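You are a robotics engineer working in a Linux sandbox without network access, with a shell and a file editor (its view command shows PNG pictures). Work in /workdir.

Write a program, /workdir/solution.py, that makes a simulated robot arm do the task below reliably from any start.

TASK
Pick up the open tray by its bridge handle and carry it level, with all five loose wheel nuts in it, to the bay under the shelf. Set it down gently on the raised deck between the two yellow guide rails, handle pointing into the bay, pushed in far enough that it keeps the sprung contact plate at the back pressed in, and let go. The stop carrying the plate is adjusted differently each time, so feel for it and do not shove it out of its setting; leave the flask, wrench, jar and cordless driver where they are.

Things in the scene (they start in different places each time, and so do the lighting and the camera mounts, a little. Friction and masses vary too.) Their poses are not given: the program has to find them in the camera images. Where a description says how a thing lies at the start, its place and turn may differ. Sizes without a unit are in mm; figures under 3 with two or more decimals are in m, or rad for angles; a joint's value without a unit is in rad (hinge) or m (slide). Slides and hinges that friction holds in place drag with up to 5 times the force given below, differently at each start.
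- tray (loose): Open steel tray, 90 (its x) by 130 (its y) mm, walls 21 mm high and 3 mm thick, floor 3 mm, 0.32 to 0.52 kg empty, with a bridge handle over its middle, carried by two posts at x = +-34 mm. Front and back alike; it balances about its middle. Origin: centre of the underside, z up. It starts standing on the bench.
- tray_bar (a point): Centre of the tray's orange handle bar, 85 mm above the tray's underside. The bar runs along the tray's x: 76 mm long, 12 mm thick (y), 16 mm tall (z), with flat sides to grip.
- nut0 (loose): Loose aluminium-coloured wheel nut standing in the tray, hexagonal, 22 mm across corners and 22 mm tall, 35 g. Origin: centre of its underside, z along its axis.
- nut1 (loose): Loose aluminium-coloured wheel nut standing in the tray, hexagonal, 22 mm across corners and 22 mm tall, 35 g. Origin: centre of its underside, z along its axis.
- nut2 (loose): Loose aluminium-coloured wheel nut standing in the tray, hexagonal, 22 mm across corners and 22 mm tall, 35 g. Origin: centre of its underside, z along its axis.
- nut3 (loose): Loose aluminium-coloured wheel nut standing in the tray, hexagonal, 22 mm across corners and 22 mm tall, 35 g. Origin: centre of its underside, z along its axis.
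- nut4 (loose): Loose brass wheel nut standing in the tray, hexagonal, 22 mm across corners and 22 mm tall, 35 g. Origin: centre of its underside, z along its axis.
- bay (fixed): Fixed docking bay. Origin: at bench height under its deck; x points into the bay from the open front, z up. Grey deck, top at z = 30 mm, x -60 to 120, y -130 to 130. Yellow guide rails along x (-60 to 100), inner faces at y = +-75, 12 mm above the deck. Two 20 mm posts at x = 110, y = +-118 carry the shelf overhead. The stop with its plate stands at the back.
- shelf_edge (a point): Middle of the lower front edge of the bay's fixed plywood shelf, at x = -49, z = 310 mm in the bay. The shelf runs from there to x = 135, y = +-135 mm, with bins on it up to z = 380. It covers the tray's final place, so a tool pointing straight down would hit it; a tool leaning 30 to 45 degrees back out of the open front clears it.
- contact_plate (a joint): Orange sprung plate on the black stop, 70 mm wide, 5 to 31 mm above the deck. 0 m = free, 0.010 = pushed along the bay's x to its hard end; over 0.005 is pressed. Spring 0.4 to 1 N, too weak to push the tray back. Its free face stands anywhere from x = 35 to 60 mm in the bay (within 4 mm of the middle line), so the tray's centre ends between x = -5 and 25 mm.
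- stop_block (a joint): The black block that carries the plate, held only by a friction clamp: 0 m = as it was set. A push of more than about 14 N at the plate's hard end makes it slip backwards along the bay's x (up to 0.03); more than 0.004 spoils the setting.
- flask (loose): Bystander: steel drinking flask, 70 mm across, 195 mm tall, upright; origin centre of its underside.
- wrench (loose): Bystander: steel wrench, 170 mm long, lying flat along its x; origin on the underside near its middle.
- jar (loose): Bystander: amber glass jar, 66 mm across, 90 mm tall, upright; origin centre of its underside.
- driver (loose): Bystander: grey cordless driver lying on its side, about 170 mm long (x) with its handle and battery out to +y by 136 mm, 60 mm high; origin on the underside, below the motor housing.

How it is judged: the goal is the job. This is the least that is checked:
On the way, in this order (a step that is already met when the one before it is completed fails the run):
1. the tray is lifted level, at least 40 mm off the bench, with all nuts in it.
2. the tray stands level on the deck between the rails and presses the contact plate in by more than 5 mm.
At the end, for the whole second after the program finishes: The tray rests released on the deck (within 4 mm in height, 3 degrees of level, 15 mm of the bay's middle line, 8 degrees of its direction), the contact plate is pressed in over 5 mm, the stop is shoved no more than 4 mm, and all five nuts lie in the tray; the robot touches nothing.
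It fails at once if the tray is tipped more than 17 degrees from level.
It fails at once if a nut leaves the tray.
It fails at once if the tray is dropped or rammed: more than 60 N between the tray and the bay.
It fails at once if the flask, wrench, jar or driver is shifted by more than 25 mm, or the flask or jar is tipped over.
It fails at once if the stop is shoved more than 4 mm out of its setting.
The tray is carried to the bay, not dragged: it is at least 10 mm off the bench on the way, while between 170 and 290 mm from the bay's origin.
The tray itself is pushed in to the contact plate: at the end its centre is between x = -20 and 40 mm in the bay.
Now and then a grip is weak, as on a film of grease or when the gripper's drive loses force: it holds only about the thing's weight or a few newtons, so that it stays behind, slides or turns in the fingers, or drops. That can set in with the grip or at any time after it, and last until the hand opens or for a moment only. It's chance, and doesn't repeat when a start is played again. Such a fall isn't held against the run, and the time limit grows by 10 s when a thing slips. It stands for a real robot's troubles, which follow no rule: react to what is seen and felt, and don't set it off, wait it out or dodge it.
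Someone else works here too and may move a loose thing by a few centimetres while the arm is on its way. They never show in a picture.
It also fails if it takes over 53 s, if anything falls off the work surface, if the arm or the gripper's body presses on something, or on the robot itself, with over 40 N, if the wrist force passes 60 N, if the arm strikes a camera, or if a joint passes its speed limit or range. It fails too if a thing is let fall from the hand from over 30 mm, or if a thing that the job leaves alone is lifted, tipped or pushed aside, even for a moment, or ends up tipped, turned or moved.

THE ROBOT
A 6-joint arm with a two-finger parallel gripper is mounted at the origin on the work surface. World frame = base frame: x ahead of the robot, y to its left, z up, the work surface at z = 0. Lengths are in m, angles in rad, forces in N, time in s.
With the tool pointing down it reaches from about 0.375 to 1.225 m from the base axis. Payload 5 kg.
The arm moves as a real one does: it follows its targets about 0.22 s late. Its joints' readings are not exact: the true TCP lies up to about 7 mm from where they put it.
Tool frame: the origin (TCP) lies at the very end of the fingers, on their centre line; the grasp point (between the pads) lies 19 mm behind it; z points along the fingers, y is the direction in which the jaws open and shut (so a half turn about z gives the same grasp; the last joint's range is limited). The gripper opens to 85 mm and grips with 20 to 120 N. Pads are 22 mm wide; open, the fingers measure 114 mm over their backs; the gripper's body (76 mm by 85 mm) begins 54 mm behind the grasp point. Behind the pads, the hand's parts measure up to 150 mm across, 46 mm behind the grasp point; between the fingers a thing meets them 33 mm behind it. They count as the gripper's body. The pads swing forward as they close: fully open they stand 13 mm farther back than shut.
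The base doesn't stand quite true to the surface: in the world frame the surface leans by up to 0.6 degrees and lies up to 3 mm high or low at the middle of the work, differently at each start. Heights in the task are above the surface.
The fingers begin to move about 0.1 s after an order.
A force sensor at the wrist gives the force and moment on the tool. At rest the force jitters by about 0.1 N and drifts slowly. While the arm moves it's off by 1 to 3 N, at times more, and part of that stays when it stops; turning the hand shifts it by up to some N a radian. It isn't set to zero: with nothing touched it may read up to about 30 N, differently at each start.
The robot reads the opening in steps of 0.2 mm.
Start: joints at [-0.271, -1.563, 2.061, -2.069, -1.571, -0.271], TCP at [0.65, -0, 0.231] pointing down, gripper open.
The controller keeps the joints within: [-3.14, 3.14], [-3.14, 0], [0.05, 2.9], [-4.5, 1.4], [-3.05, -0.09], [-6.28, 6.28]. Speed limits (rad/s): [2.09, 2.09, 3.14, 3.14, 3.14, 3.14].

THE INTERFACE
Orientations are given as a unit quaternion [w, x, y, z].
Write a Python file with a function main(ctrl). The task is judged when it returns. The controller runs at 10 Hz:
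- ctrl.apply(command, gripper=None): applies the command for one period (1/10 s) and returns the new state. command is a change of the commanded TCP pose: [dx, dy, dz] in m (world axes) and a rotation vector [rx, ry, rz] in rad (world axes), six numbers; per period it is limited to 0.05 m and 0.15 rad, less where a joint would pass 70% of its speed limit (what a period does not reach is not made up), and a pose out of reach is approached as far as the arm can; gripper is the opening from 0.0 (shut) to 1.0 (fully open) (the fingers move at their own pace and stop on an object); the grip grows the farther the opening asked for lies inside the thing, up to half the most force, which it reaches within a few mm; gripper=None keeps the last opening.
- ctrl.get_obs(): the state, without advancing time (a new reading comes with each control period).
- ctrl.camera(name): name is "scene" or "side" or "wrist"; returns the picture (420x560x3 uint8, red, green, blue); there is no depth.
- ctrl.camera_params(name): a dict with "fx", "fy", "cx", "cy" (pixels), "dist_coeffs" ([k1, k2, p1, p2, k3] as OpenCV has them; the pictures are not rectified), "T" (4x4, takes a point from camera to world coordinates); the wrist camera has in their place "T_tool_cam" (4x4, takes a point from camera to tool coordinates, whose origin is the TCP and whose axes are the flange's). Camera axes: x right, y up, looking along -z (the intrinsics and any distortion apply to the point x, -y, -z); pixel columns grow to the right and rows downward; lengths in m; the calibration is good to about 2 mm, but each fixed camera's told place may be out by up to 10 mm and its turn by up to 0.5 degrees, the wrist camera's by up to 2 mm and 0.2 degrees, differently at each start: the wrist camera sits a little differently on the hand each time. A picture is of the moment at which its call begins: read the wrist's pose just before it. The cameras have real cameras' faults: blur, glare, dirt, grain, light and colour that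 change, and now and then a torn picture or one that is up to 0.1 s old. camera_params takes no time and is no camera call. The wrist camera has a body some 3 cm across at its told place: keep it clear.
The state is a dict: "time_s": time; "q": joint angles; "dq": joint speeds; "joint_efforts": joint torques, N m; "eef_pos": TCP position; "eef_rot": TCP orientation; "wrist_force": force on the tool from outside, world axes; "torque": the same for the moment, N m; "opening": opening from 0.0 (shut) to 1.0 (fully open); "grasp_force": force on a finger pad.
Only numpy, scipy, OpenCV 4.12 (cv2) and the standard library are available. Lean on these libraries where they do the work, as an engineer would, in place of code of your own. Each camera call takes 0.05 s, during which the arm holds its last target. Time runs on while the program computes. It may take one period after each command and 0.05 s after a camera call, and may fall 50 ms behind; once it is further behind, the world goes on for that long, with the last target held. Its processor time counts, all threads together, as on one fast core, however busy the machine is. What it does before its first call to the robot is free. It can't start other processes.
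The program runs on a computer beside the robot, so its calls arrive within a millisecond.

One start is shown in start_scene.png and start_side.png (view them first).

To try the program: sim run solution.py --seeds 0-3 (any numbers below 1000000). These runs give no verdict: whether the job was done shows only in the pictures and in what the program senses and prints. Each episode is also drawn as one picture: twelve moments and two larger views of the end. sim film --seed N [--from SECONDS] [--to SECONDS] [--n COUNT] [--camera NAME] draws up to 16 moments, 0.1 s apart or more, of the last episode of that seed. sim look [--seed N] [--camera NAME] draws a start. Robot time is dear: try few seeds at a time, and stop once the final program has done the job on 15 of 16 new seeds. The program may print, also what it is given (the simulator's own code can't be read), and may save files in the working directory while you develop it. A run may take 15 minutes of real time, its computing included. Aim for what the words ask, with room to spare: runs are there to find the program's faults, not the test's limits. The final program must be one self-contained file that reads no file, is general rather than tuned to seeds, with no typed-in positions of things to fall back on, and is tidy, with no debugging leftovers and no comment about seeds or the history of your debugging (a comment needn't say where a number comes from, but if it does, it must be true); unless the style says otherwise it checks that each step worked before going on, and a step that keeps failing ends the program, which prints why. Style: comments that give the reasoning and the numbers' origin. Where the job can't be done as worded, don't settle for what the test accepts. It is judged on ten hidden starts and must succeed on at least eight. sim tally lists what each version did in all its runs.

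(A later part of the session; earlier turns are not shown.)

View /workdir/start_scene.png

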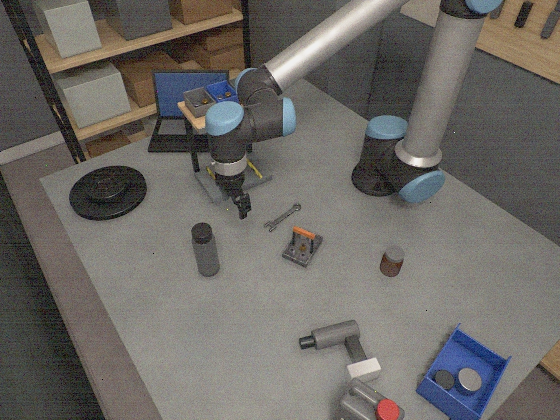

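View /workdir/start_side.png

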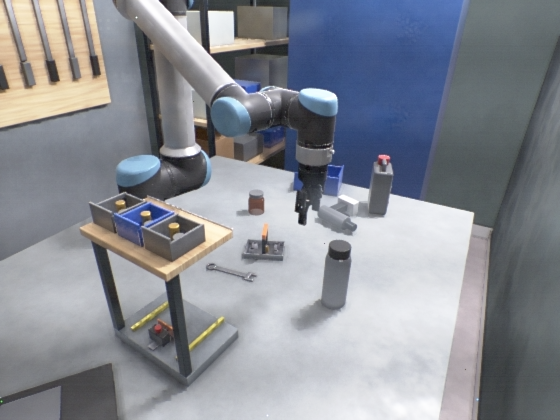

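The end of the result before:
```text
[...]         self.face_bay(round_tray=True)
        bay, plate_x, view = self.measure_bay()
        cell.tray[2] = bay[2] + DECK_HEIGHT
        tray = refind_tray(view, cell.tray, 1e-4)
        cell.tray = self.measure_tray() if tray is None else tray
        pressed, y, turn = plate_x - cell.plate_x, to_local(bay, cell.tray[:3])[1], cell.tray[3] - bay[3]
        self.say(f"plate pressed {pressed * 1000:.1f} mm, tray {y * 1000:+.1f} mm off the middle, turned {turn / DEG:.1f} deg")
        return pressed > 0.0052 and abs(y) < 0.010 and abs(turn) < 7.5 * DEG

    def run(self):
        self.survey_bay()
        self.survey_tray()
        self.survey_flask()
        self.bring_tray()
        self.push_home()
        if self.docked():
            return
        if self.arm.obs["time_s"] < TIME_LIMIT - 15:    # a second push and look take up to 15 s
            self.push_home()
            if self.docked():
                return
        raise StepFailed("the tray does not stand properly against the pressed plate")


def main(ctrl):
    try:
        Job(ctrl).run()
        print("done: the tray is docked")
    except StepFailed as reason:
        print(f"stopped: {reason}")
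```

```bash
cd /workdir && cat -n solution.py | sed -n 1,500p
```

```bash
cd /workdir && cat -n solution.py | sed -n 500,1000p
```

```text
     1	"""Carry the tray of wheel nuts to the bay and push it home against the contact plate.
     2	
     3	Two things about the cell shape the method.
     4	
     5	The forearm's end stands some 200 mm to the side of the wrist.  With the bay turned across the arm
     6	it reaches the shelf long before the tool does, so the hand cannot always hold the handle all the
     7	way in.  The tray is therefore set down on the front of the deck, between the rails, and then slid
     8	home with the fingertips.  A sphere model of the arm chooses each lean and path so as to clear the
     9	shelf and the flask.
    10	
    11	The stop sits on a metal strip that ends about 4 mm behind the plate's free face, so a tray lying
    12	flat and square on the deck meets the strip before the plate counts as pressed.  The strip is 20 mm
    13	wide and the plate 70 mm, so the tray is docked turned by 5.5 degrees: it still lies flat and clear
    14	of the rails, and presses the plate's end in by 4 + 25 tan 5.5 = 6.4 mm.
    15	
    16	Lengths are in m, angles in rad, forces in N.  A hand pose is (x, y, z, heading, lean, spin): the
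    17	TCP, the direction in which the fingers point over the bench, their angle from the vertical, and
    18	the turn about the fingers (0 = jaws level, camera on top).
    19	"""
    20	import functools
    21	import itertools
    22	
    23	import cv2
    24	import numpy as np
    25	from scipy.optimize import least_squares
    26	from scipy.spatial.transform import Rotation
    27	
    28	cv2.setNumThreads(1)
    29	DEG = np.pi / 180
    30	UP = np.array([0.0, 0.0, 1.0])
    31	PERIOD = 0.1
    32	TIME_LIMIT = 53.0
    33	
    34	# Sizes from the task, as (lower, upper) corners of boxes in the thing's own frame.  The rails'
    35	# width and the plate's thickness are not given; they were measured in wrist pictures.
    36	BAR_HEIGHT = 0.085
    37	DECK_HEIGHT = 0.030
    38	TRAY_HALF_LENGTH = 0.045
    39	BAR = ((-0.038, -0.006, 0.077), (0.038, 0.006, 0.093))
    40	HANDLE = ((-0.038, -0.006, 0.0), (0.038, 0.006, 0.093))
    41	PAN = ((-0.045, -0.065, 0.0), (0.045, 0.065, 0.025))
    42	RAILS = (((-0.060, 0.075, 0.030), (0.100, 0.083, 0.042)),
    43	         ((-0.060, -0.083, 0.030), (0.100, -0.075, 0.042)))
    44	PLATE_TOP, PLATE_THICKNESS = 0.061, 0.004
    45	SHELF = (((-0.049, -0.135, 0.310), (0.135, 0.135, 0.332)),     # the board
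    46	         ((0.000, -0.135, 0.310), (0.135, 0.135, 0.380)))       # the bins, which the pictures show set back
    47	FLASK = ((0.035, 0.170), (0.030, 0.195))    # (radius, height) of its body and of its cap
    48	CANISTER = ((0.065, 0.190), (0.030, 0.225))  # the red-capped one behind the tray, sized from the pictures
    49	CLUTTER_HEIGHT = 0.090      # the jar: the tallest of the things that are not looked for
    50	STRIP_SETBACK = 0.004       # from the plate's travel, seen with the tray against the strip
    51	STRIP_HALF_WIDTH = 0.010    # measured in a wrist picture
    52	DOCK_TURN = 5.5 * DEG       # between the 2.3 degrees that just press the plate and the 8 allowed
    53	
    54	# Hue and its spread in degrees, as the cameras see the paint.
    55	ORANGE, YELLOW, RED = (22, 11), (52, 13), (356, 8)
    56	
    57	# Link lengths of a UR10e, which reproduce the given start pose; TOOL is from wrist to TCP.
    58	SHOULDER, UPPER_ARM, FOREARM, WRIST_1, WRIST_2, TOOL = 0.1807, 0.6127, 0.57155, 0.17415, 0.11985, 0.289
    59	# The controller cuts a command short at 70 % of the speed limits, so plan for less than that.
    60	JOINT_SPEEDS = 0.55 * np.array([2.09, 2.09, 3.14, 3.14, 3.14, 3.14])
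    61	AMPLE_GAP = 0.025           # clearance beyond which a pose or path is no better
    62	LEAST_GAP = 0.002           # clearance below which the arm is not sent
    63	SHUT = 0.007                # an opening below this has no 12 mm bar in it
    64	CARRY_HEIGHT = 0.054        # tray's underside: 12 mm over the rails, and no far fall if it slips
    65	
    66	
    67	class StepFailed(Exception):
    68	    """A step did not work and cannot be put right."""
    69	
    70	
    71	class GripLost(Exception):
    72	    """The tray slid in the fingers or left them."""
    73	
    74	
    75	# ---------------------------------------------------------------- geometry
    76	
    77	def rot_z(angle):
    78	    c, s = np.cos(angle), np.sin(angle)
    79	    return np.array([[c, -s, 0], [s, c, 0], [0, 0, 1]])
    80	
    81	
    82	def to_world(frame, points):
    83	    """A frame is (x, y, z, yaw) of a level thing."""
    84	    return np.asarray(points) @ rot_z(frame[3]).T + frame[:3]
    85	
    86	
    87	def to_local(frame, points):
    88	    return (np.asarray(points) - frame[:3]) @ rot_z(frame[3])
    89	
    90	
    91	def nearest_turn(yaw, wanted):
    92	    """Of a thing's two like directions, the one nearer to `wanted`."""
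    93	    return wanted + (yaw - wanted + np.pi / 2) % np.pi - np.pi / 2
    94	
    95	
    96	def unit(v):
    97	    return v / np.linalg.norm(v, axis=-1, keepdims=True)
    98	
    99	
   100	def hand_rotation(pose):
   101	    return Rotation.from_euler("ZYZ", pose[..., 3:] * [1, -1, 1] + [0, np.pi, np.pi])
   102	
   103	
   104	def shifted(pose, offset):
   105	    return pose + np.r_[offset, 0, 0, 0]
   106	
   107	
   108	def backed_off(pose, distance, slope):
   109	    """The pose drawn back along a line that leans `slope` from the vertical."""
   110	    return shifted(pose, distance * rot_z(pose[3]) @ [-np.sin(slope), 0, np.cos(slope)])
   111	
   112	
   113	def grip_pose(tray, lean):
   114	    """The pads on the bar's middle, as deep as leaves 6 mm between the bar's rear corner and
   115	    the knuckles (52 mm behind the TCP)."""
   116	    depth = 0.046 - BAR[1][0] * np.sin(lean) - 0.008 * np.cos(lean)
   117	    tip = [depth * np.sin(lean), 0, BAR_HEIGHT - depth * np.cos(lean)]
   118	    return np.r_[to_world(tray, tip), tray[3], lean, 0]
   119	
   120	
   121	def sight_pose(grip, distance):
   122	    """Backed off along the wrist camera's ray to the pads (26 degrees off the tool's axis), so that
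   123	    the bar keeps its place between the fingers in the picture."""
   124	    return backed_off(grip, distance, grip[4] - 26 * DEG)
   125	
   126	
   127	def box_gap(points, box):
   128	    d = np.maximum(box[0] - points, points - box[1])
   129	    return np.linalg.norm(np.maximum(d, 0), axis=-1) + np.minimum(d.max(-1), 0)
   130	
   131	
   132	def cylinder_gap(points, place, radius, height):
   133	    d = np.stack([np.linalg.norm(points[..., :2] - place[:2], axis=-1) - radius, points[..., 2] - height], -1)
   134	    return np.linalg.norm(np.maximum(d, 0), axis=-1) + np.minimum(d.max(-1), 0)
   135	
   136	
   137	class Posture:
   138	    """The arm's links for a row of hand poses.  The joint ranges leave only one solution."""
   139	
   140	    def __init__(self, poses):
   141	        self.tip = poses[:, :3]
   142	        self.R = hand_rotation(poses).as_matrix()
   143	        x, z = self.R[..., 0], self.R[..., 2]
   144	        self.wrist_3 = self.tip - TOOL * z
   145	        wx, wy = self.wrist_3[:, 0], self.wrist_3[:, 1]
   146	        base = np.arctan2(wy, wx) - np.arcsin(np.minimum(WRIST_1 / np.hypot(wx, wy), 1))
   147	        self.ahead = np.stack([np.cos(base), np.sin(base), 0 * base], -1)
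   148	        self.left = np.cross(UP, self.ahead)
   149	        self.link = unit(np.cross(z, self.left))
   150	        self.wrist_2 = self.wrist_3 - WRIST_2 * self.link
   151	        self.wrist_1 = self.wrist_2 - WRIST_1 * self.left
   152	        out, up = np.vecdot(self.wrist_1, self.ahead), self.wrist_1[:, 2] - SHOULDER
   153	        bend = np.arccos(np.clip((out**2 + up**2 - UPPER_ARM**2 - FOREARM**2) / (2 * UPPER_ARM * FOREARM), -1, 1))
   154	        lift = np.arctan2(up, out) + np.arctan2(FOREARM * np.sin(bend), UPPER_ARM + FOREARM * np.cos(bend))
   155	        self.elbow = UPPER_ARM * (np.cos(lift)[:, None] * self.ahead + np.sin(lift)[:, None] * UP) + SHOULDER * UP
   156	        pitch = np.arctan2(self.link[:, 2], np.vecdot(self.link, self.ahead))
   157	        self.joints = np.stack([base, -lift, bend, lift - bend - pitch - np.pi / 2,
   158	                                -np.arccos(np.vecdot(z, self.left)),
   159	                                np.arctan2(np.vecdot(np.cross(self.link, x), z), np.vecdot(self.link, x))], -1)
   160	
   161	    def arm_spheres(self):
   162	        """Centres and radii for forearm and wrist.  The forearm's flat end cap, which comes nearest to the
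   163	        shelf, is a ring of small spheres 54 mm out from the forearm's axis; it was found to touch at 50."""
   164	        turn = np.linspace(0, 2 * np.pi, 12, endpoint=False)[:, None, None]
   165	        tube = self.wrist_1 + 0.039 * self.left
   166	        parts = [(self.wrist_1 - 0.003 * self.left + 0.036 * (np.cos(turn) * self.ahead + np.sin(turn) * UP), 0.012),
   167	                 (np.linspace(tube, tube + 0.3 * (self.elbow - self.wrist_1), 7), 0.051),
   168	                 (np.linspace(tube, self.wrist_2, 5), 0.050),
   169	                 (np.linspace(self.wrist_2 - 0.02 * self.link, self.wrist_3, 5), 0.050)]
   170	        return (np.concatenate([centres for centres, _ in parts]),
   171	                np.concatenate([np.full((len(centres), 1), r) for centres, r in parts]))
   172	
   173	    def hand_spheres(self):
   174	        """The same for the last link, the gripper's body, its knuckles, the camera and the fingers."""
   175	        parts = np.array([(0, 0, -s, 0.048) for s in np.linspace(0.115, 0.305, 8)]
   176	                         + [(0, y, -0.080, 0.025) for y in (-0.050, 0, 0.050)]
   177	                         + [(0.066, 0.014, -0.143, 0.022), (0, 0, -0.045, 0.025), (0, 0, -0.012, 0.014)])
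   178	        return self.tip + np.einsum("nij,kj->kni", self.R, parts[:, :3]), parts[:, 3:]
   179	
   180	
   181	class Cell:
   182	    """What has been found on the bench, and how far hand poses keep the arm from it."""
   183	
   184	    def __init__(self, bay, tray, flask, canister):
   185	        self.bay, self.tray, self.flask, self.canister = bay, tray, flask, canister
   186	        self.plate_x = None
   187	
   188	    def gap(self, poses, carrying=False, round_tray=False):
   189	        """Least clearance for each pose; `round_tray` makes the standing tray an obstacle too."""
   190	        flat = poses.reshape(-1, 6)
   191	        posture = Posture(flat)
   192	        arm, hand = posture.arm_spheres(), posture.hand_spheres()
   193	        # Folded past 2.75 rad the arm nears its own upper link; 0.1 rad of elbow is some 50 mm at the wrist.
   194	        gaps = [arm[0][..., 2] - arm[1] - CLUTTER_HEIGHT, 0.5 * (2.75 - posture.joints[None, :, 2])]
   195	        cylinders = [(place, *size) for place, sizes in ((self.flask, FLASK), (self.canister, CANISTER))
   196	                     if place is not None for size in sizes]
   197	        for centres, radii in (arm, hand):
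   198	            gaps += [box_gap(to_local(self.bay, centres), box) - radii for box in SHELF]
   199	            gaps += [cylinder_gap(centres, *cylinder) - radii for cylinder in cylinders]
   200	        if carrying:    # the tray, under the fingers, as a disc through its corners
   201	            gaps.append(cylinder_gap(flat[None, :, :3], self.flask, *FLASK[0]) - 0.085)
   202	        if round_tray:
   203	            gaps += [box_gap(to_local(self.tray, hand[0]), box) - hand[1] for box in (HANDLE, PAN)]
   204	        return np.concatenate(gaps).min(0).reshape(poses.shape[:-1])
   205	
   206	    def route(self, start, goal, **what):
   207	        """The curve from start to goal (a parabola in pose space) that best keeps its distance."""
   208	        rises = (0,) if what.get("carrying") else (0, 0.08)
   209	        pulls = np.array([np.r_[rot_z(self.bay[3]) @ [back, side, rise], turn, 0, 0]
   210	                          for back in (0, -0.07, -0.15) for side in (0, -0.07, -0.15)
   211	                          for rise in rises for turn in (0, 0.4)])
   212	
   213	        def curves(pull, count):
   214	            s = np.linspace(0, 1, count)[:, None]
   215	            return start + s * (goal - start) + 2 * s * (1 - s) * pull[..., None, :]
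   216	
   217	        ends = self.gap(np.array([start, goal]), **what).min()
   218	        pull = pulls[0]
   219	        if self.gap(curves(pull, 20), **what).min() < min(AMPLE_GAP, ends) - 1e-4:
   220	            want = np.maximum(AMPLE_GAP + 0.01 - self.gap(curves(pulls, 14), **what), 0)
   221	            pull = pulls[np.argmin((want**3).sum(1) + 1e-6 * np.linalg.norm(pulls * [1, 1, 1, 0.2, 0, 0], axis=1))]
   222	        path = curves(pull, 60)
   223	        least = self.gap(path, **what).min()
   224	        if least < min(LEAST_GAP, ends - 0.002):
   225	            raise StepFailed(f"no clear path for the arm (best clearance {least * 1000:.0f} mm)")
   226	        return path
   227	
   228	    def best(self, options, penalties, what):
   229	        """Index of the option (a few poses each) with the best clearance less its penalty."""
   230	        gaps = self.gap(np.array(options)).min(1)
   231	        choice = np.argmax(np.minimum(gaps, AMPLE_GAP) - np.array(penalties))
   232	        if gaps[choice] < LEAST_GAP:
   233	            raise StepFailed(f"the shelf and the flask leave the arm no room to {what} "
   234	                             f"(best clearance {gaps.max() * 1000:.0f} mm)")
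   235	        return choice
   236	
   237	
   238	# ---------------------------------------------------------------- vision
   239	
   240	class View:
   241	    """A picture and the camera that took it."""
   242	
   243	    def __init__(self, image, params, T):
   244	        self.rgb, self.params, self.R, self.origin = image.astype(np.float32), params, T[:3, :3], T[:3, 3]
   245	
   246	    def project(self, points):
   247	        c = (points - self.origin) @ self.R
   248	        depth = np.maximum(-c[..., 2], 1e-3)
   249	        x, y = c[..., 0] / depth, -c[..., 1] / depth
   250	        p = self.params
   251	        k1, k2, p1, p2, k3 = p["dist_coeffs"]
   252	        r = x * x + y * y
   253	        f = 1 + r * (k1 + r * (k2 + r * k3))
   254	        return np.stack([p["fx"] * (x * f + 2 * p1 * x * y + p2 * (r + 2 * x * x)) + p["cx"],
   255	                         p["fy"] * (y * f + p1 * (r + 2 * y * y) + 2 * p2 * x * y) + p["cy"]], -1)
   256	
   257	    def sample(self, layer, points):
   258	        return read_pixels(layer, self.project(points))
   259	
   260	    @functools.cached_property
   261	    def balanced(self):
   262	        """Smoothed and white balanced.  Most of any picture is grey, so its median gives the balance."""
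   263	        grey = np.median(self.rgb[::8, ::8].reshape(-1, 3), axis=0) + 5
   264	        return cv2.GaussianBlur(self.rgb, (0, 0), 0.7) * (grey.mean() / grey)
   265	
   266	    def tint(self, colour):
   267	        """How purely each pixel has this colour, 0 to 1: for finding things in any light.  Dark pixels
   268	        count less, as their hue is mostly grain."""
   269	        hue, saturation, value = cv2.split(cv2.cvtColor(self.balanced, cv2.COLOR_RGB2HSV))
   270	        off = (np.where(hue < colour[0] - 180, hue + 360, hue) - colour[0]) / colour[1]
   271	        return saturation * value / (value + 30) * np.exp(-0.5 * np.minimum(off * off, 30))
   272	
   273	    def warmth(self):
   274	        """Red less blue: high on orange and yellow, nil on grey.  Being linear in the picture, it keeps
   275	        a blurred edge in its true place."""
   276	        return self.balanced[..., 0] - self.balanced[..., 2]
   277	
   278	
   279	def read_pixels(layer, uv, outside=0.0):
   280	    return cv2.remap(layer, uv.astype(np.float32), None, cv2.INTER_LINEAR, borderValue=outside)
   281	
   282	
   283	WORK_AREA = (0.2, 1.0, -0.55, 0.55)     # x and y ranges of the bench in front of the robot
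   284	PALM_ROW = 368                          # below this row the hand fills the wrist picture
   285	FLASK_SCORE = 0.008                     # a flask in plain view scores 0.02 to 0.05
   286	WIDE_FACE = 14                          # pixels; a side face seen this wide shows its paint
   287	CELL = 0.003                            # about one pixel of the fixed cameras
   288	
   289	
   290	def plan_grid(area, height, cell=CELL):
   291	    x, y = np.meshgrid(np.arange(area[0], area[1], cell), np.arange(area[2], area[3], cell))
   292	    return np.stack([x, y, np.full_like(x, height)], -1)
   293	
   294	
   295	def find_strips(plan, grid, length, offsets, width, yaws=np.arange(0, 180, 5) * DEG):
   296	    """Best match of parallel strips in a plan view: (score, centre, yaw).  A strip has negative flanks, so
   297	    that broad patches of the colour (plywood, the jar) score nothing, and every strip must be there."""
   298	    reach = int(np.hypot(length / 2, 3 * width) / CELL) + 1
   299	    x, y = np.meshgrid(*[np.arange(-reach, reach + 1) * CELL] * 2)
   300	    matches = []
   301	    for yaw in yaws:
   302	        c, s = np.cos(yaw), np.sin(yaw)
   303	        across = ((y * c - x * s) / width) ** 2
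   304	        kernel = (1 - across) * np.exp(-across / 2) * np.clip((length / 2 - abs(x * c + y * s)) / CELL + 0.5, 0, 1)
   305	        strip = np.maximum(cv2.filter2D(plan, -1, kernel / kernel[kernel > 0].sum(), borderType=cv2.BORDER_CONSTANT), 0)
   306	        moves = [np.array([[1, 0, s * offset / CELL], [0, 1, -c * offset / CELL]]) for offset in offsets]
   307	        response = np.prod([cv2.warpAffine(strip, move, strip.shape[::-1]) for move in moves], axis=0)
   308	        _, score, _, (i, j) = cv2.minMaxLoc(response)
   309	        matches.append((score ** (1 / len(offsets)), grid[j, i], yaw))
   310	    return max(matches, key=lambda match: match[0])
   311	
   312	
   313	def find_bay(views):
   314	    """Rough bay frame from the two yellow rails, or None.  Its open front faces the bench's middle."""
   315	    grid = plan_grid(WORK_AREA, 0.040)
   316	    plan = sum(np.minimum(view.sample(view.tint(YELLOW), grid), 0.3) for view in views)
   317	    score, centre, yaw = find_strips(plan, grid, 0.160, (-0.079, 0.079), 0.009)
   318	    outwards = centre - grid.mean((0, 1))
   319	    yaw = nearest_turn(yaw, np.arctan2(outwards[1], outwards[0]))
   320	    return np.r_[centre - rot_z(yaw) @ [0.020, 0, 0.040], yaw] if score > 0.04 else None
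   321	
   322	
   323	def find_tray(view, bay):
   324	    """Rough frame of the tray on the bench, or None.  The bay is left out, as its plate is orange too."""
   325	    grid = plan_grid(WORK_AREA, BAR_HEIGHT + 0.003)
   326	    plan = view.sample(view.tint(ORANGE), grid)
   327	    plan[to_local(bay, grid)[..., 0] > -0.060] = 0
   328	    score, centre, yaw = find_strips(plan, grid, 0.076, (0,), 0.011)
   329	    return np.r_[centre[:2], bay[2], nearest_turn(yaw, bay[3])] if score > 0.05 else None
   330	
   331	
   332	def refind_tray(view, last, height_spread):
   333	    """Frame of the tray in a wrist picture, within 10 cm and 45 degrees of its last known one, or None."""
   334	    x, y, z, yaw = last
   335	    grid = plan_grid((x - 0.1, x + 0.1, y - 0.1, y + 0.1), z + BAR[1][2])
   336	    score, centre, yaw = find_strips(view.sample(view.tint(ORANGE), grid), grid, 0.076, (0,), 0.009,
   337	                                     yaw + np.arange(-45, 46, 5) * DEG)
   338	    if score < 0.04:
   339	        return None
   340	    return fit_boxes(view, [BAR], np.r_[centre[:2], z, yaw], (0.02, 0.02, height_spread, 0.2), (28, 10, 4))
   341	
   342	
   343	def find_flask(views, bay, area=WORK_AREA, cell=0.005):
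   344	    """(score, place) of the flask: in each picture a smooth upright body between two edges, under a
   345	    dark cap.  Only the bench in front of the bay is searched, as the arm goes nowhere else."""
   346	    grid = plan_grid(area, 0.0, cell)
   347	    heights = np.linspace(0.02, 0.14, 5)
   348	    total = (to_local(bay, grid)[..., 0] < -0.09).astype(float)
   349	    for view in views:
   350	        grey = np.log(cv2.GaussianBlur(view.rgb.mean(2), (0, 0), 0.8) + 15)
   351	        away = unit((grid - view.origin) * [1, 1, 0])
   352	        across = np.cross(away, UP)
   353	
   354	        def shade(side, z, nearer=0.0):
   355	            return view.sample(grey, grid + side * across + z * UP - nearer * away)
   356	
   357	        edges = [np.mean([np.minimum(abs(shade(0.041 * s, z) - shade(0.029 * s, z)), 0.2) for z in heights], 0)
   358	                 for s in (-1, 1)]
   359	        body = np.array([[shade(s, z, 0.030) for z in heights] for s in (-0.015, 0, 0.015)])
   360	        rough = abs(np.diff(body, axis=1)).mean((0, 1))
   361	        cap = np.min([shade(s, 0.140, 0.033) - shade(s, 0.183, 0.026) for s in (-0.012, 0, 0.012)], 0)
   362	        beside_cap = np.minimum(shade(-0.042, 0.183), shade(0.042, 0.183)) - shade(0, 0.183, 0.026)
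   363	        cap = np.minimum(cap, beside_cap)
   364	        score = (np.sqrt(edges[0] * edges[1]) + 0.01) * (np.clip(cap, 0, 0.4) + 0.02) / (1 + (rough / 0.07) ** 2)
   365	        total *= cv2.GaussianBlur(score, (0, 0), 1.5)   # the cameras do not quite agree
   366	    _, score, _, (i, j) = cv2.minMaxLoc(total)
   367	    return np.sqrt(score), grid[j, i]
   368	
   369	
   370	def register(view, bay):
   371	    """Shift a fixed camera, whose told place and turn are worth up to 20 mm on the bench, so that it
   372	    sees the rails where the wrist camera did."""
   373	    shifts = plan_grid((-0.03, 0.03, -0.03, 0.03), 0.0, 0.002).reshape(-1, 1, 3)
   374	    yellow = np.minimum(view.tint(YELLOW), 0.3)
   375	
   376	    def cover(aside):
   377	        line = [(x, y + aside, 0.040) for x in np.linspace(-0.060, 0.100, 41) for y in (-0.079, 0.079)]
   378	        return view.sample(yellow, to_world(bay, line) + shifts).mean(1)
   379	
   380	    score = cover(0) - 0.5 * (cover(-0.008) + cover(0.008))
   381	    if score.max() > 0.02:
   382	        view.origin = view.origin - shifts[score.argmax(), 0]
   383	    return view
   384	
   385	
   386	def find_canister(views):
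   387	    """Place of the canister's red cap, or None if the cameras do not both see one.  Leaning far back,
   388	    the wrist can reach it from a tray at the back of the bench."""
   389	    grid = plan_grid((*WORK_AREA[:3], 0.9), 0.218, 0.005)
   390	    red = np.min([cv2.blur(view.sample(view.tint(RED), grid), (7, 7)) for view in views], axis=0)
   391	    _, score, _, (i, j) = cv2.minMaxLoc(red)
   392	    return grid[j, i] if score > 0.04 else None
   393	
   394	
   395	def outline(view, frame, boxes):
   396	    """Points round the boxes' outlines: for each the innermost and outermost place at which the paint can
   397	    be seen to end, and the outward normal in the picture.  The two differ where a side face is seen at a
   398	    grazing angle, because it then mirrors the grey room and may or may not look painted."""
   399	    inner, outer, normals = [], [], []
   400	
   401	    def add(start, end, inner_drop, outer_drop):
   402	        a, b = view.project(to_world(frame, [start, end]))
   403	        length = np.linalg.norm(b - a)
   404	        if length > 7:      # keep 3 pixels off the corners, which blur rounds
   405	            points = start + np.linspace(3 / length, 1 - 3 / length, int(np.clip(length / 2, 3, 20)))[:, None] * (end - start)
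   406	            inner.append(points - inner_drop)
   407	            outer.append(points - outer_drop)
   408	            normals.append(np.tile([a[1] - b[1], b[0] - a[0]], (len(points), 1)) / length)
   409	
   410	    for (x0, y0, z0), (x1, y1, z1) in boxes:
   411	        top, drop = np.array([(x0, y0, z1), (x1, y0, z1), (x1, y1, z1), (x0, y1, z1)]), (z1 - z0) * UP
   412	        upper, lower = view.project(to_world(frame, [top, top - drop]))
   413	        along, down = unit(np.roll(upper, -1, axis=0) - upper), lower - upper
   414	        down = (down + np.roll(down, -1, axis=0)) / 2
   415	        widths = along[:, 0] * down[:, 1] - along[:, 1] * down[:, 0]    # of the side faces; negative if hidden
   416	        for i, width in enumerate(widths):
   417	            start, end = top[i], top[(i + 1) % 4]
   418	            add(start, end, drop * (width > WIDE_FACE), drop * (width > 0))
   419	            if width > WIDE_FACE and widths[i - 1] < 1:
   420	                add(start, start - drop, 0, 0)
   421	            if width > WIDE_FACE and widths[(i + 1) % 4] < 1:
   422	                add(end - drop, end, 0, 0)
   423	    return np.vstack(inner), np.vstack(outer), np.vstack(normals)
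   424	
   425	
   426	def fit_boxes(view, boxes, frame, spread, reaches=(20, 10, 4)):
   427	    """Fit painted boxes to their edges in a wrist picture, starting from a rough frame that is trusted
   428	    to `spread` and searching ever fewer pixels to either side.  Returns the frame, or None if too little
   429	    of the outline was found there."""
   430	    layer = view.warmth()
   431	    layer[PALM_ROW:] = np.nan
   432	    fitted = frame
   433	    for reach in reaches:
   434	        inner, outer, normals = outline(view, fitted, boxes)
   435	        uv = view.project(to_world(fitted, inner))
   436	        band = np.vecdot(view.project(to_world(fitted, outer)) - uv, normals)
   437	        steps = np.arange(-reach - 2, reach + WIDE_FACE + 3)
   438	        profile = read_pixels(layer, uv[:, None] + steps[:, None] * normals[:, None], np.nan)
   439	        fall = np.maximum(np.nan_to_num(profile[:, :-2] - profile[:, 2:]), 0)
   440	        peak = (fall[:, 1:-1] * (steps[2:-2] <= reach + band[:, None])).argmax(1)
   441	        before, strength, after = np.take_along_axis(fall, peak[:, None] + np.arange(3), 1).T
   442	        fraction = np.clip(0.5 * (after - before) / np.maximum(2 * strength - before - after, 1e-3), -1, 1)
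   443	        found = uv + normals * (steps[2:-2][peak] + fraction)[:, None]
   444	        in_sight = np.isfinite(profile[:, reach + 2])
   445	        seen = in_sight & (strength > max(3.0, 0.25 * np.median(strength)))
   446	
   447	        def misfit(p):
   448	            short, past = (np.vecdot(found - view.project(to_world(p, edge)), normals)[seen] for edge in (inner, outer))
   449	            return np.r_[np.minimum(short, 0) + np.maximum(past, 0), (p - frame) / spread]
   450	
   451	        result = least_squares(misfit, fitted, loss="soft_l1", f_scale=0.7, x_scale=[1, 1, 1, 10], max_nfev=10, ftol=1e-3)
   452	        fitted = result.x
   453	    agreeing = np.sum(abs(result.fun[:-4]) < 1.5)
   454	    return fitted if agreeing > max(0.55 * in_sight.sum(), 0.3 * len(inner)) else None
   455	
   456	
   457	def align_bar(view, frame):
   458	    """The frame, shifted by up to 10 mm, for which the bar's outline best parts orange from the rest.
   459	    From close by that is 40 pixels, too far to search edge by edge against a cluttered background."""
   460	    inner, outer, normals = outline(view, frame, [BAR])
   461	    steps = np.arange(-0.010, 0.0101, 0.001)
   462	    shifts = np.array(list(itertools.product(steps, steps, (-0.003, 0, 0.003))))
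   463	    orange = view.tint(ORANGE)
   464	    inside, outside = (read_pixels(orange, view.project(to_world(frame, edge) + shifts[:, None]) + pixels * normals)
   465	                       for edge, pixels in ((inner, -4), (outer, 4)))
   466	    return frame + np.r_[shifts[(inside - outside).sum(1).argmax()], 0]
   467	
   468	
   469	def find_plate(view, bay):
   470	    """x of the plate's face in the bay, or None.  It is taken from the top rear edge, which stands out
   471	    against the black block and shows to both sides of the handle once the tray is in."""
   472	    step = 0.0005
   473	    x, y = np.meshgrid(np.arange(0.032, 0.080, step), np.linspace(-0.030, 0.030, 31))
   474	    paint = view.sample(view.warmth(), to_world(bay, np.stack([x, y, np.full_like(x, PLATE_TOP)], -1)))
   475	    fall = np.median(paint[:, :-4] - paint[:, 4:], axis=0)
   476	    if fall.max() < 4:
   477	        return None
   478	    weight = np.maximum(fall - 0.6 * fall.max(), 0) * (abs(np.arange(len(fall)) - fall.argmax()) < 5)
   479	    return np.average(x[0, 2:-2], weights=weight) - PLATE_THICKNESS
   480	
   481	
   482	# ---------------------------------------------------------------- motion
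   483	
   484	class Arm:
   485	    """The controller, with the commanded pose kept as a hand pose."""
   486	
   487	    def __init__(self, ctrl):
   488	        self.ctrl = ctrl
   489	        self.obs = ctrl.get_obs()
   490	        x = Rotation.from_quat(self.obs["eef_rot"], scalar_first=True).as_matrix()[:, 0]
   491	        self.pose = np.r_[self.obs["eef_pos"], np.arctan2(x[1], x[0]), 0, 0]    # it starts pointing down
   492	
   493	    @property
   494	    def force(self):
   495	        return np.array(self.obs["wrist_force"])
   496	
   497	    @property
   498	    def opening(self):
   499	        return 0.085 * self.obs["opening"]
   500
```

```text
   500	
   501	    def step(self, pose, opening=None):
   502	        turn = (hand_rotation(pose) * hand_rotation(self.pose).inv()).as_rotvec()
   503	        self.obs = self.ctrl.apply(np.r_[pose[:3] - self.pose[:3], turn], None if opening is None else opening / 0.085)
   504	        self.pose = pose
   505	
   506	    def wait(self, periods, opening=None):
   507	        """Hold still; returns the mean force meanwhile."""
   508	        forces = []
   509	        for _ in range(periods):
   510	            self.step(self.pose, opening)
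   511	            forces.append(self.force)
   512	        return np.mean(forces, axis=0)
   513	
   514	    def settle(self):
   515	        """Wait until the arm has caught up with its target."""
   516	        for _ in range(10):
   517	            self.wait(1)
   518	            if np.linalg.norm(self.obs["eef_pos"] - self.pose[:3]) < 0.0005 and abs(self.obs["dq"]).max() < 0.02:
   519	                break
   520	
   521	    def halt(self):
   522	        """Take back the distance by which the target has run ahead of the arm."""
   523	        self.step(np.r_[self.obs["eef_pos"], self.pose[3:]])
   524	
   525	    def follow(self, path, speed, opening=None, watch=None, limit=15.0, ramp=4):
   526	        """Run along a path, easing in and out over `ramp` periods.  `watch` is called after each
   527	        period.  Returns False if a force of `limit` stopped it (the sensor errs by 3 N on the move)."""
   528	        turns = hand_rotation(path)
   529	        joint_steps = abs(np.diff(np.unwrap(Posture(path).joints, axis=0), axis=0))
   530	        times = np.max([np.linalg.norm(np.diff(path[:, :3], axis=0), axis=1) / speed,
   531	                        (turns[1:] * turns[:-1].inv()).magnitude() / min(1.3, 5 * speed),
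   532	                        (joint_steps / JOINT_SPEEDS).max(1)], axis=0)
   533	        clock = np.r_[0, np.cumsum(times + 1e-9)]
   534	        progress = np.cumsum(np.convolve(np.ones(int(clock[-1] / PERIOD) + 1), np.ones(ramp)))
   535	        free = self.force
   536	        for t in progress / progress[-1] * clock[-1]:
   537	            self.step(np.array([np.interp(t, clock, column) for column in path.T]), opening)
   538	            if np.linalg.norm(self.force - free) > limit:
   539	                self.halt()
   540	                return False
   541	            if watch:
   542	                watch()
   543	        return True
   544	
   545	    def line(self, goal, speed, **options):
   546	        return self.follow(np.linspace(self.pose, goal, 20), speed, **options)
   547	
   548	    def view(self, name, count=3):
   549	        """The median of a few pictures, which removes torn ones and some grain."""
   550	        params = self.ctrl.camera_params(name)
   551	        T = params.get("T")
   552	        if T is None:
   553	            obs, hand = self.ctrl.get_obs(), np.eye(4)
   554	            hand[:3, :3] = Rotation.from_quat(obs["eef_rot"], scalar_first=True).as_matrix()
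   555	            hand[:3, 3] = obs["eef_pos"]
   556	            T = hand @ params["T_tool_cam"]
   557	        if count == 1:
   558	            return View(self.ctrl.camera(name), params, np.asarray(T))
   559	        a, b, c = (self.ctrl.camera(name) for _ in range(3))
   560	        return View(np.maximum(np.minimum(a, b), np.minimum(np.maximum(a, b), c)), params, np.asarray(T))
   561	
   562	
   563	def unobstructed(arrived, doing):
   564	    if not arrived:
   565	        raise StepFailed(f"the hand met something while {doing}")
   566	
   567	
   568	def retry(measure, missing):
   569	    """Pictures have passing faults, so look a few times before giving up."""
   570	    for _ in range(3):
   571	        result = measure()
   572	        if result is not None:
   573	            return result
   574	    raise StepFailed(f"could not find {missing}")
   575	
   576	
   577	class GripWatch:
   578	    """Notices the tray slipping.  The jaws shut once the bar has left them; before that, a bar that
   579	    slides down or tips forward draws its front end back in the wrist picture."""
   580	
   581	    def __init__(self, arm, cell, most_slide):
   582	        self.arm, self.cell, self.most_slide, self.ticks = arm, cell, most_slide, itertools.count()
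   583	        view = arm.view("wrist")
   584	        along = np.linspace(0.010, 0.060, 101)
   585	        top = np.array([[(x, y, BAR[1][2]) for y in (-0.003, 0, 0.003)] for x in along])
   586	        self.pixels = view.project(to_world(cell.tray, top))
   587	        self.length = self.bar_length(view)
   588	
   589	    def bar_length(self, view):
   590	        profile = read_pixels(view.tint(ORANGE), self.pixels).mean(1)
   591	        return 0.0005 * np.sum(profile > max(0.05, 0.5 * np.median(profile[:20])))
   592	
   593	    def slide(self):
   594	        return self.length - self.bar_length(self.arm.view("wrist", 1))
   595	
   596	    def sag(self):
   597	        """How much lower the tray hangs; the camera sees the bar's end 19 degrees off the tool's axis."""
   598	        return np.clip(self.slide() / np.tan(self.arm.pose[4] - 19 * DEG), 0, 0.025)
   599	
   600	    def feel(self):
   601	        if self.arm.opening < SHUT:
   602	            raise GripLost("the tray left the fingers")
   603	
   604	    def look(self):
   605	        self.feel()
   606	        if all(self.slide() > self.most_slide for _ in range(2)):   # twice, as one picture may be torn
   607	            raise GripLost("the tray slid in the fingers")
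   608	
   609	    def __call__(self):
   610	        self.feel()
   611	        # Over the deck's edge there is no place to put the tray down, so there it is carried on.
   612	        if next(self.ticks) % 3 == 2 and to_local(self.cell.bay, self.arm.pose[:3])[0] < -0.135:
   613	            self.look()
   614	
   615	
   616	# ---------------------------------------------------------------- the job
   617	
   618	class Job:
   619	    def __init__(self, ctrl):
   620	        self.arm = Arm(ctrl)
   621	        self.cell = retry(self.find_things, "the bay, the tray and the flask")
   622	
   623	    def say(self, text):
   624	        print(f"{self.arm.obs['time_s']:5.1f} s  {text}")
   625	
   626	    def find_things(self):
   627	        scene, side = self.arm.view("scene"), self.arm.view("side")
   628	        bay = find_bay([scene, side])
   629	        if bay is None:
   630	            return None
   631	        tray = find_tray(scene, bay)
   632	        score, flask = find_flask([scene, side], bay)
   633	        return Cell(bay, tray, flask, find_canister([scene, side])) if tray is not None and score > FLASK_SCORE else None
   634	
   635	    def travel(self, goal, opening=None, **what):
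   636	        path = self.cell.route(self.arm.pose, goal, **what)
   637	        unobstructed(self.arm.follow(path, 0.35, opening), "moving")
   638	        self.arm.settle()
   639	
   640	    def face_bay(self, **what):
   641	        """Bring the wrist camera to where it sees both rails from end to end."""
   642	        bay = self.cell.bay
   643	        choices = list(itertools.product((-0.11, -0.13, -0.15), (0, 10 * DEG, 20 * DEG)))
   644	        poses = [[np.r_[to_world(bay, [x, 0, 0.165]), bay[3] + turn, 38 * DEG, 0]] for x, turn in choices]
   645	        choice = self.cell.best(poses, [0.01 * turn - 0.05 * x for x, turn in choices], "look into the bay")
   646	        self.travel(poses[choice][0], 0.085, **what)
   647	
   648	    def measure_bay(self):
   649	        """(bay frame, plate's x, picture).  The fixed cameras and the joints each err by several mm;
   650	        measured from the hand, close to where it will work, most of that drops out."""
   651	        def measure():
   652	            view = self.arm.view("wrist")
   653	            bay = fit_boxes(view, RAILS, self.cell.bay, (0.02, 0.02, 0.01, 0.1), (36, 20, 8, 4))
   654	            plate_x = None if bay is None else find_plate(view, bay)
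   655	            return None if plate_x is None else (bay, plate_x, view)
   656	
   657	        return retry(measure, "the rails and the plate from the wrist")
   658	
   659	    def survey_bay(self):
   660	        cell = self.cell
   661	        self.face_bay()
   662	        cell.bay, cell.plate_x, _ = self.measure_bay()
   663	        cell.tray[2] = cell.bay[2]
   664	        if not 0.030 < cell.plate_x < 0.065:
   665	            raise StepFailed(f"the plate was seen at x = {cell.plate_x * 1000:.0f} mm, outside its range")
   666	        self.say(f"bay measured, plate at x = {cell.plate_x * 1000:.1f} mm")
   667	
   668	    def measure_tray(self, height_spread=1e-4):
   669	        return retry(lambda: refind_tray(self.arm.view("wrist"), self.cell.tray, height_spread), "the handle from the wrist")
   670	
   671	    def survey_tray(self):
   672	        """Look down on the bar, at 22 degrees of lean straight down.  No end face shows from there, so its
   673	        length in the picture gives its height, which the later, slanting looks take as known."""
   674	        cell = self.cell
   675	        leans = np.arange(22, 63, 8) * DEG
   676	        for _ in range(2):
   677	            poses = [[backed_off(grip_pose(cell.tray, lean), 0.115, lean - 14 * DEG)] for lean in leans]
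   678	            self.travel(poses[cell.best(poses, 0.02 * leans, "look at the tray")][0], 0.085)
   679	            expected, cell.tray = cell.tray, self.measure_tray(0.01)
   680	            if abs(to_local(expected, cell.tray[:3])[0]) < 0.022:   # else an end may have been out of sight
   681	                break
   682	
   683	    def survey_flask(self):
   684	        """Place the flask again, now that the bay is measured and the arm is off it: the hand may have to
   685	        pass close over it."""
   686	        cell = self.cell
   687	        x, y, _ = cell.flask
   688	        views = [register(self.arm.view(name), cell.bay) for name in ("scene", "side")]
   689	        score, flask = find_flask(views, cell.bay, (x - 0.07, x + 0.07, y - 0.07, y + 0.07), 0.003)
   690	        if score > FLASK_SCORE:
   691	            cell.flask = flask
   692	
   693	    def tray_in_bay(self):
   694	        return np.r_[to_local(self.cell.bay, self.cell.tray[:3]), self.cell.tray[3] - self.cell.bay[3]]
   695	
   696	    def landing_poses(self, lean, x, turn, hover):
   697	        """Hand poses with the tray `hover` over the deck, on the deck, and let go of."""
   698	        bay = self.cell.bay
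   699	        down = grip_pose(np.r_[to_world(bay, [x, 0, DECK_HEIGHT]), bay[3] + turn], lean)
   700	        return shifted(down, hover * UP), down, backed_off(down, 0.065, lean)
   701	
   702	    def plan_landing(self):
   703	        """(lean, x, turn, hover) for the tray's first place on the deck.  More lean takes the forearm back
   704	        from the shelf but brings the hand down towards the flask.  Setting the tray down nearer the edge
   705	        (its middle at least 18 mm inside), turned further (4 mm from the rails at 8 degrees) or from lower
   706	        over the rails (6 mm) gains room too, and is used only as far as needed."""
   707	        choices = list(itertools.product(np.arange(42, 67, 2) * DEG, (-0.022, -0.032, -0.042),
   708	                                         DOCK_TURN + np.array([0, 1.25, 2.5]) * DEG, (CARRY_HEIGHT - DECK_HEIGHT, 0.018)))
   709	        options = []
   710	        for choice in choices:
   711	            grip = grip_pose(self.cell.tray, choice[0])
   712	            options.append([grip, sight_pose(grip, 0.06), *self.landing_poses(*choice)])
   713	        penalties = [0.010 * lean - 0.1 * x + 0.05 * turn - 0.3 * hover for lean, x, turn, hover in choices]
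   714	        return choices[self.cell.best(options, penalties, "set the tray down")]
   715	
   716	    def grip(self, lean):
   717	        """Close in on the bar, looking again after each move, since someone may shift the tray."""
   718	        arm, cell = self.arm, self.cell
   719	        distance = 0.06
   720	        self.travel(sight_pose(grip_pose(cell.tray, lean), distance), 0.085)
   721	        for _ in range(6):
   722	            tray = self.measure_tray()
   723	            moved = np.linalg.norm(tray[:2] - cell.tray[:2]) + BAR[1][0] * abs(tray[3] - cell.tray[3])
   724	            cell.tray = tray
   725	            if distance == 0 and moved < 0.004:
   726	                break
   727	            # Go nearer only once the tray is where it was; the open jaws have 36 mm to either side.
   728	            distance = 0.06 if moved > 0.012 else 0
   729	            goal = sight_pose(grip_pose(tray, lean), distance)
   730	            if cell.gap(goal) < LEAST_GAP:
   731	                raise StepFailed("the arm has no room to reach the handle")
   732	            unobstructed(arm.line(goal, 0.15, ramp=3), "reaching for the handle")
   733	            arm.settle()
   734	        else:
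   735	            raise StepFailed("the handle's place would not settle")
   736	        arm.wait(8, opening=0.0)
   737	        if not 0.008 < arm.opening < 0.016:
   738	            raise GripLost(f"the jaws shut to {arm.opening * 1000:.0f} mm, not on the 12 mm bar")
   739	
   740	    def lower(self, brisk, slow):
   741	        """Lower the tray until the wrist feels half the lightest tray's weight taken off it, and return
   742	        whether it did.  The arm is stiff (10 N/mm) and late, so it goes 12 mm/s over the distance `brisk`,
   743	        where no touch is expected, and 5 mm/s over the distance `slow`."""
   744	        arm = self.arm
   745	        hanging = arm.wait(1)[2]
   746	        for drop in [0.0012] * int(max(brisk, 0) / 0.0012) + [0.0005] * int(slow / 0.0005):
   747	            arm.step(shifted(arm.pose, -drop * UP))
   748	            if arm.force[2] - hanging > 2.5:
   749	                arm.halt()
   750	                return True
   751	            if arm.opening < SHUT:
   752	                break
   753	        return False
   754	
   755	    def carry(self, landing, most_slide):
   756	        """Lift the gripped tray, take it to the bay and set it down on the deck."""
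   757	        arm, cell = self.arm, self.cell
   758	        lean = landing[0]
   759	        watch = GripWatch(arm, cell, most_slide)
   760	        # Where the hand really sits on the handle, along it and upwards; the jaws centre it sideways.
   761	        seat = to_local(cell.tray, arm.pose[:3]) - to_local(cell.tray, grip_pose(cell.tray, lean)[:3])
   762	        over, down, _ = (shifted(pose, rot_z(pose[3]) @ (seat * [1, 0, 1])) for pose in self.landing_poses(*landing))
   763	        lifted = shifted(arm.pose, (CARRY_HEIGHT - DECK_HEIGHT * self.on_deck()) * UP)
   764	        path = cell.route(lifted, over, carrying=True)
   765	        standing = arm.wait(1)[2]
   766	        try:
   767	            unobstructed(arm.line(lifted, 0.10, watch=watch, limit=20), "lifting the tray")
   768	            arm.settle()
   769	            weight = standing - arm.force[2]
   770	            watch.look()
   771	            if weight < 2.0:    # the lightest tray weighs 4.9 N with its nuts
   772	                raise GripLost("the tray stayed behind")
   773	            self.say(f"tray lifted, {weight:.1f} N")
   774	            unobstructed(arm.follow(path, 0.22, watch=watch, ramp=6), "carrying the tray")
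   775	        except GripLost:
   776	            self.put_down(lifted, watch)
   777	            raise
   778	        arm.settle()
   779	        if not self.lower(over[2] - down[2] - 0.004, 0.012):
   780	            watch.feel()
   781	            raise StepFailed("did not feel the deck under the tray")
   782	        self.say(f"tray set down, {(arm.pose[2] - down[2]) * 1000:+.1f} mm from the expected height")
   783	
   784	    def put_down(self, lifted, watch):
   785	        """After a slip: if the tray is still in the fingers, stand it on the bench.  That is done on the
   786	        spot, unless the hand would come down on the flask; then it goes back to where it was lifted."""
   787	        arm, cell = self.arm, self.cell
   788	        overrun = (arm.pose[:3] - arm.obs["eef_pos"]) * [1, 1, 0]
   789	        arm.settle()
   790	        if arm.opening < SHUT:
   791	            arm.line(shifted(arm.pose, -overrun), 0.2, ramp=2)      # back over the place where it fell
   792	            return
   793	        height = CARRY_HEIGHT + arm.pose[2] - lifted[2] - DECK_HEIGHT * self.on_deck()
   794	        if cell.gap(shifted(arm.pose, -height * UP)) < 0.010 < np.linalg.norm(arm.pose[:2] - lifted[:2]):
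   795	            unobstructed(arm.follow(cell.route(arm.pose, lifted, carrying=True), 0.22), "taking the tray back")
   796	            arm.settle()
   797	        height -= watch.sag()
   798	        if height > 0.018:      # stay clear of the wrench, which may lie underneath
   799	            arm.line(shifted(arm.pose, (0.018 - height) * UP), 0.08, limit=4, ramp=2)
   800	            arm.settle()
   801	        self.lower(min(height, 0.018) - 0.005, 0.025)
   802	
   803	    def on_deck(self):
   804	        return self.tray_in_bay()[0] > RAILS[0][0][0]
   805	
   806	    def let_go(self, lean):
   807	        """Open and draw back, along the fingers if there is room.  The tray is taken to be under the hand."""
   808	        arm, cell = self.arm, self.cell
   809	        cell.tray = np.r_[arm.pose[:3] - grip_pose(np.r_[0, 0, 0, arm.pose[3]], lean)[:3], arm.pose[3]]
   810	        cell.tray[2] = cell.bay[2] + DECK_HEIGHT * self.on_deck()
   811	        arm.wait(4, opening=0.085)
   812	        poses = [[backed_off(arm.pose, 0.065, slope)] for slope in (lean, lean / 2, 0)]
   813	        goal = poses[cell.best(poses, (0, 0.015, 0.020), "leave the handle")][0]
   814	        unobstructed(arm.line(goal, 0.15, ramp=3), "leaving the handle")
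   815	        arm.settle()
   816	
   817	    def seated(self):
   818	        """Whether the tray stands on the deck between the rails, near enough the docking turn for the
   819	        push to bring it there."""
   820	        x, y, _, turn = self.tray_in_bay()
   821	        return x > -0.052 and abs(y) < 0.010 and abs(turn - DOCK_TURN) < 4.5 * DEG
   822	
   823	    def bring_tray(self):
   824	        for attempt in range(5):
   825	            lean, x, turn, _ = landing = self.plan_landing()
   826	            self.say(f"lean {lean / DEG:.0f} deg, landing at x = {x * 1000:.0f} mm, turned {turn / DEG:.1f} deg")
   827	            try:
   828	                self.grip(lean)
   829	                # A slide of 2 mm tips the tray by some 3 degrees.  After two fresh grips, twice that will do.
   830	                self.carry(landing, 0.002 if attempt < 2 else 0.004)
   831	            except GripLost as trouble:
   832	                self.say(str(trouble))
   833	            self.let_go(lean)
   834	            if self.on_deck():
   835	                self.cell.tray = self.measure_tray()
   836	                if self.seated():
   837	                    return
   838	            self.survey_tray()
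   839	        raise StepFailed("could not get the tray onto the deck")
   840	
   841	    def push_pose(self, x, y, lean, turn):
   842	        """Shut fingers with the 22 mm edge of their tips flat against the rear wall, at (x, y) in the bay,
   843	        of a tray at the docking turn.  An edge, unlike a point, keeps the tray from swinging far."""
   844	        bay = self.cell.bay
   845	        wall = np.r_[to_world(bay, [x, y, DECK_HEIGHT]), bay[3] + DOCK_TURN]
   846	        pose = np.array([0, 0, 0, turn, lean, -np.arctan2(np.cos(turn) * np.cos(lean), np.sin(turn))])
   847	        # The tips' corners (7 mm thick each); the lowest passes 5 mm over the deck.
   848	        corners = hand_rotation(pose).apply([(a, b, 0) for a in (-0.011, 0.011) for b in (-0.007, 0.007)])
   849	        edge = corners[np.argsort(corners[:, 0])[2:]].mean(0)
   850	        return np.r_[to_world(wall, [-edge[0], -edge[1], 0.005 - corners[:, 2].min()]), wall[3] + turn, pose[4:]]
   851	
   852	    def push_home(self):
   853	        """Slide the tray in by its rear wall until it is felt to come up against the stop."""
   854	        arm, cell = self.arm, self.cell
   855	        x, y, _, _ = self.tray_in_bay()
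   856	        half = TRAY_HALF_LENGTH / np.cos(DOCK_TURN)
   857	        rear = x - half
   858	        home = cell.plate_x + STRIP_SETBACK - STRIP_HALF_WIDTH * np.tan(DOCK_TURN) - 2 * half
   859	        # With less lean than this, too little of the handle is in the wrist picture.
   860	        choices = list(itertools.product(np.array([46, 50, 54]) * DEG, np.arange(0, 41, 5) * DEG))
   861	        options = [[self.push_pose(wall, y, *choice) for wall in (rear - 0.012, rear, home + 0.005)] for choice in choices]
   862	        # Coming in from the side slants the edge on a wall that is only 21 mm high.
   863	        penalties = [0.02 * np.tan(lean) * np.sin(turn) + 0.001 * lean for lean, turn in choices]
   864	        choice = cell.best(options, penalties, "push the tray in")
   865	        (lean, turn), behind = choices[choice], options[choice][0]
   866	        self.say(f"pushing with lean {lean / DEG:.0f} deg, turned {turn / DEG:.0f} deg")
   867	
   868	        self.travel(backed_off(behind, 0.030, lean), 0.0, round_tray=True)
   869	        unobstructed(arm.line(behind, 0.10, limit=8, ramp=2), "reaching behind the tray")
   870	        arm.settle()
   871	        # Turning the hand shifts it by a few mm against the earlier pictures, so centre it on the handle anew.
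   872	        if self.turn_wanting() is not None:
   873	            y += np.clip(self.tray_in_bay()[1] - y, -0.006, 0.006)
   874	            arm.step(self.push_pose(rear - 0.012, y, lean, turn))
   875	        unobstructed(arm.line(self.push_pose(home - 0.002, y, lean, turn), 0.025, limit=10, ramp=3), "sliding the tray in")
   876	
   877	        # The last stretch is felt, as the stop may come 7 mm later than the pictures put it.  It shows as a
   878	        # step of force on top of the deck's friction and the spring; at 3 mm/s the force stays well
   879	        # below the 14 N that could move it.
   880	        inwards = rot_z(cell.bay[3])[:, 0]
   881	        drag = []
   882	        for beyond in np.arange(-0.0017, 0.012, 0.0003):
   883	            arm.step(self.push_pose(home + beyond, y, lean, turn))
   884	            drag.append(-arm.force @ inwards)
   885	            if len(drag) > 2 and drag[-1] - np.median(drag[-10:-1]) > 2.5:
   886	                break
   887	        else:
   888	            raise StepFailed("did not feel the stop where it should be")
   889	        self.say(f"stop felt {beyond * 1000:+.1f} mm from where it was seen")
   890	        arm.halt()
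   891	        cell.tray[:3] += inwards * (home + beyond + half - self.tray_in_bay()[0])
   892	        self.trim_turn(inwards)
   893	        # Let go at 1 mm/s: on a slippery deck the spring would otherwise throw the tray back, beyond
   894	        # the place at which friction holds it.
   895	        for _ in range(18):
   896	            arm.step(shifted(arm.pose, -0.0001 * inwards))
   897	        unobstructed(arm.line(backed_off(arm.pose, 0.05, lean), 0.12, ramp=3), "leaving the tray")
   898	
   899	    def turn_wanting(self, tracking=False):
   900	        """How far the tray is short of the docking turn, seen from the pushing hand, or None.
   901	        While `tracking`, it has hardly moved since the last look."""
   902	        cell = self.cell
   903	        view = self.arm.view("wrist", 1 if tracking else 3)
   904	        rough = cell.tray if tracking else align_bar(view, cell.tray)
   905	        tray = fit_boxes(view, [BAR], rough, (0.002, 0.002, 0.002, 0.05), (8, 4))
   906	        if tray is None or np.linalg.norm(tray[:3] - rough[:3]) > 0.008:
   907	            return None
   908	        cell.tray = tray
   909	        return DOCK_TURN - self.tray_in_bay()[3]
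   910	
   911	    def trim_turn(self, inwards):
   912	        """Sliding can change the tray's turn by a degree or two.  Pressing the rear wall 32 mm to one side of
   913	        the strip's corner swings the tray about that corner, 0.3 degrees a step, while the camera watches.
   914	        The strip takes that force, not the stop."""
   915	        arm, cell = self.arm, self.cell
   916	        wanting = self.turn_wanting()
   917	        if wanting is None or abs(wanting) < 0.8 * DEG:
   918	            return
   919	        self.say(f"trimming the tray's turn by {wanting / DEG:+.1f} deg")
   920	        sense = np.sign(wanting)
   921	        arm.step(shifted(arm.pose, -0.003 * inwards))
   922	        along_wall = rot_z(cell.tray[3])[:, 1] * (-STRIP_HALF_WIDTH - 0.032 * sense)
   923	        unobstructed(arm.line(shifted(arm.pose, along_wall), 0.08, ramp=2), "moving along the tray")
   924	        arm.settle()
   925	        free = arm.force
   926	        # The gap just made, 1.5 mm of give in the arm, and the swing itself.
   927	        limit = arm.pose[:3] @ inwards + 0.003 + 0.0015 + 0.032 * abs(wanting)
   928	        while arm.pose[:3] @ inwards < limit and (push := (free - arm.force) @ inwards) < 10:
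   929	            touching = push > 1.0
   930	            wanting = self.turn_wanting(tracking=True) if touching else None
   931	            if wanting is not None and sense * wanting < 0.3 * DEG:     # the arm runs on by about a step
   932	                break
   933	            arm.step(shifted(arm.pose, (0.00015 if touching else 0.0003) * inwards))
   934	        arm.halt()
   935	
   936	    def docked(self):
   937	        """Look from clear of the tray: is the plate in by more than 5 mm, with the tray well placed?"""
   938	        cell = self.cell
   939	        self.face_bay(round_tray=True)
   940	        bay, plate_x, view = self.measure_bay()
   941	        cell.tray[2] = bay[2] + DECK_HEIGHT
   942	        tray = refind_tray(view, cell.tray, 1e-4)
   943	        cell.tray = self.measure_tray() if tray is None else tray
   944	        pressed, y, turn = plate_x - cell.plate_x, to_local(bay, cell.tray[:3])[1], cell.tray[3] - bay[3]
   945	        self.say(f"plate pressed {pressed * 1000:.1f} mm, tray {y * 1000:+.1f} mm off the middle, turned {turn / DEG:.1f} deg")
   946	        return pressed > 0.0052 and abs(y) < 0.010 and abs(turn) < 7.5 * DEG
   947	
   948	    def run(self):
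   949	        self.survey_bay()
   950	        self.survey_tray()
   951	        self.survey_flask()
   952	        self.bring_tray()
   953	        self.push_home()
   954	        if self.docked():
   955	            return
   956	        if self.arm.obs["time_s"] < TIME_LIMIT - 15:    # a second push and look take up to 15 s
   957	            self.push_home()
   958	            if self.docked():
   959	                return
   960	        raise StepFailed("the tray does not stand properly against the pressed plate")
   961	
   962	
   963	def main(ctrl):
   964	    try:
   965	        Job(ctrl).run()
   966	        print("done: the tray is docked")
   967	    except StepFailed as reason:
   968	        print(f"stopped: {reason}")
```

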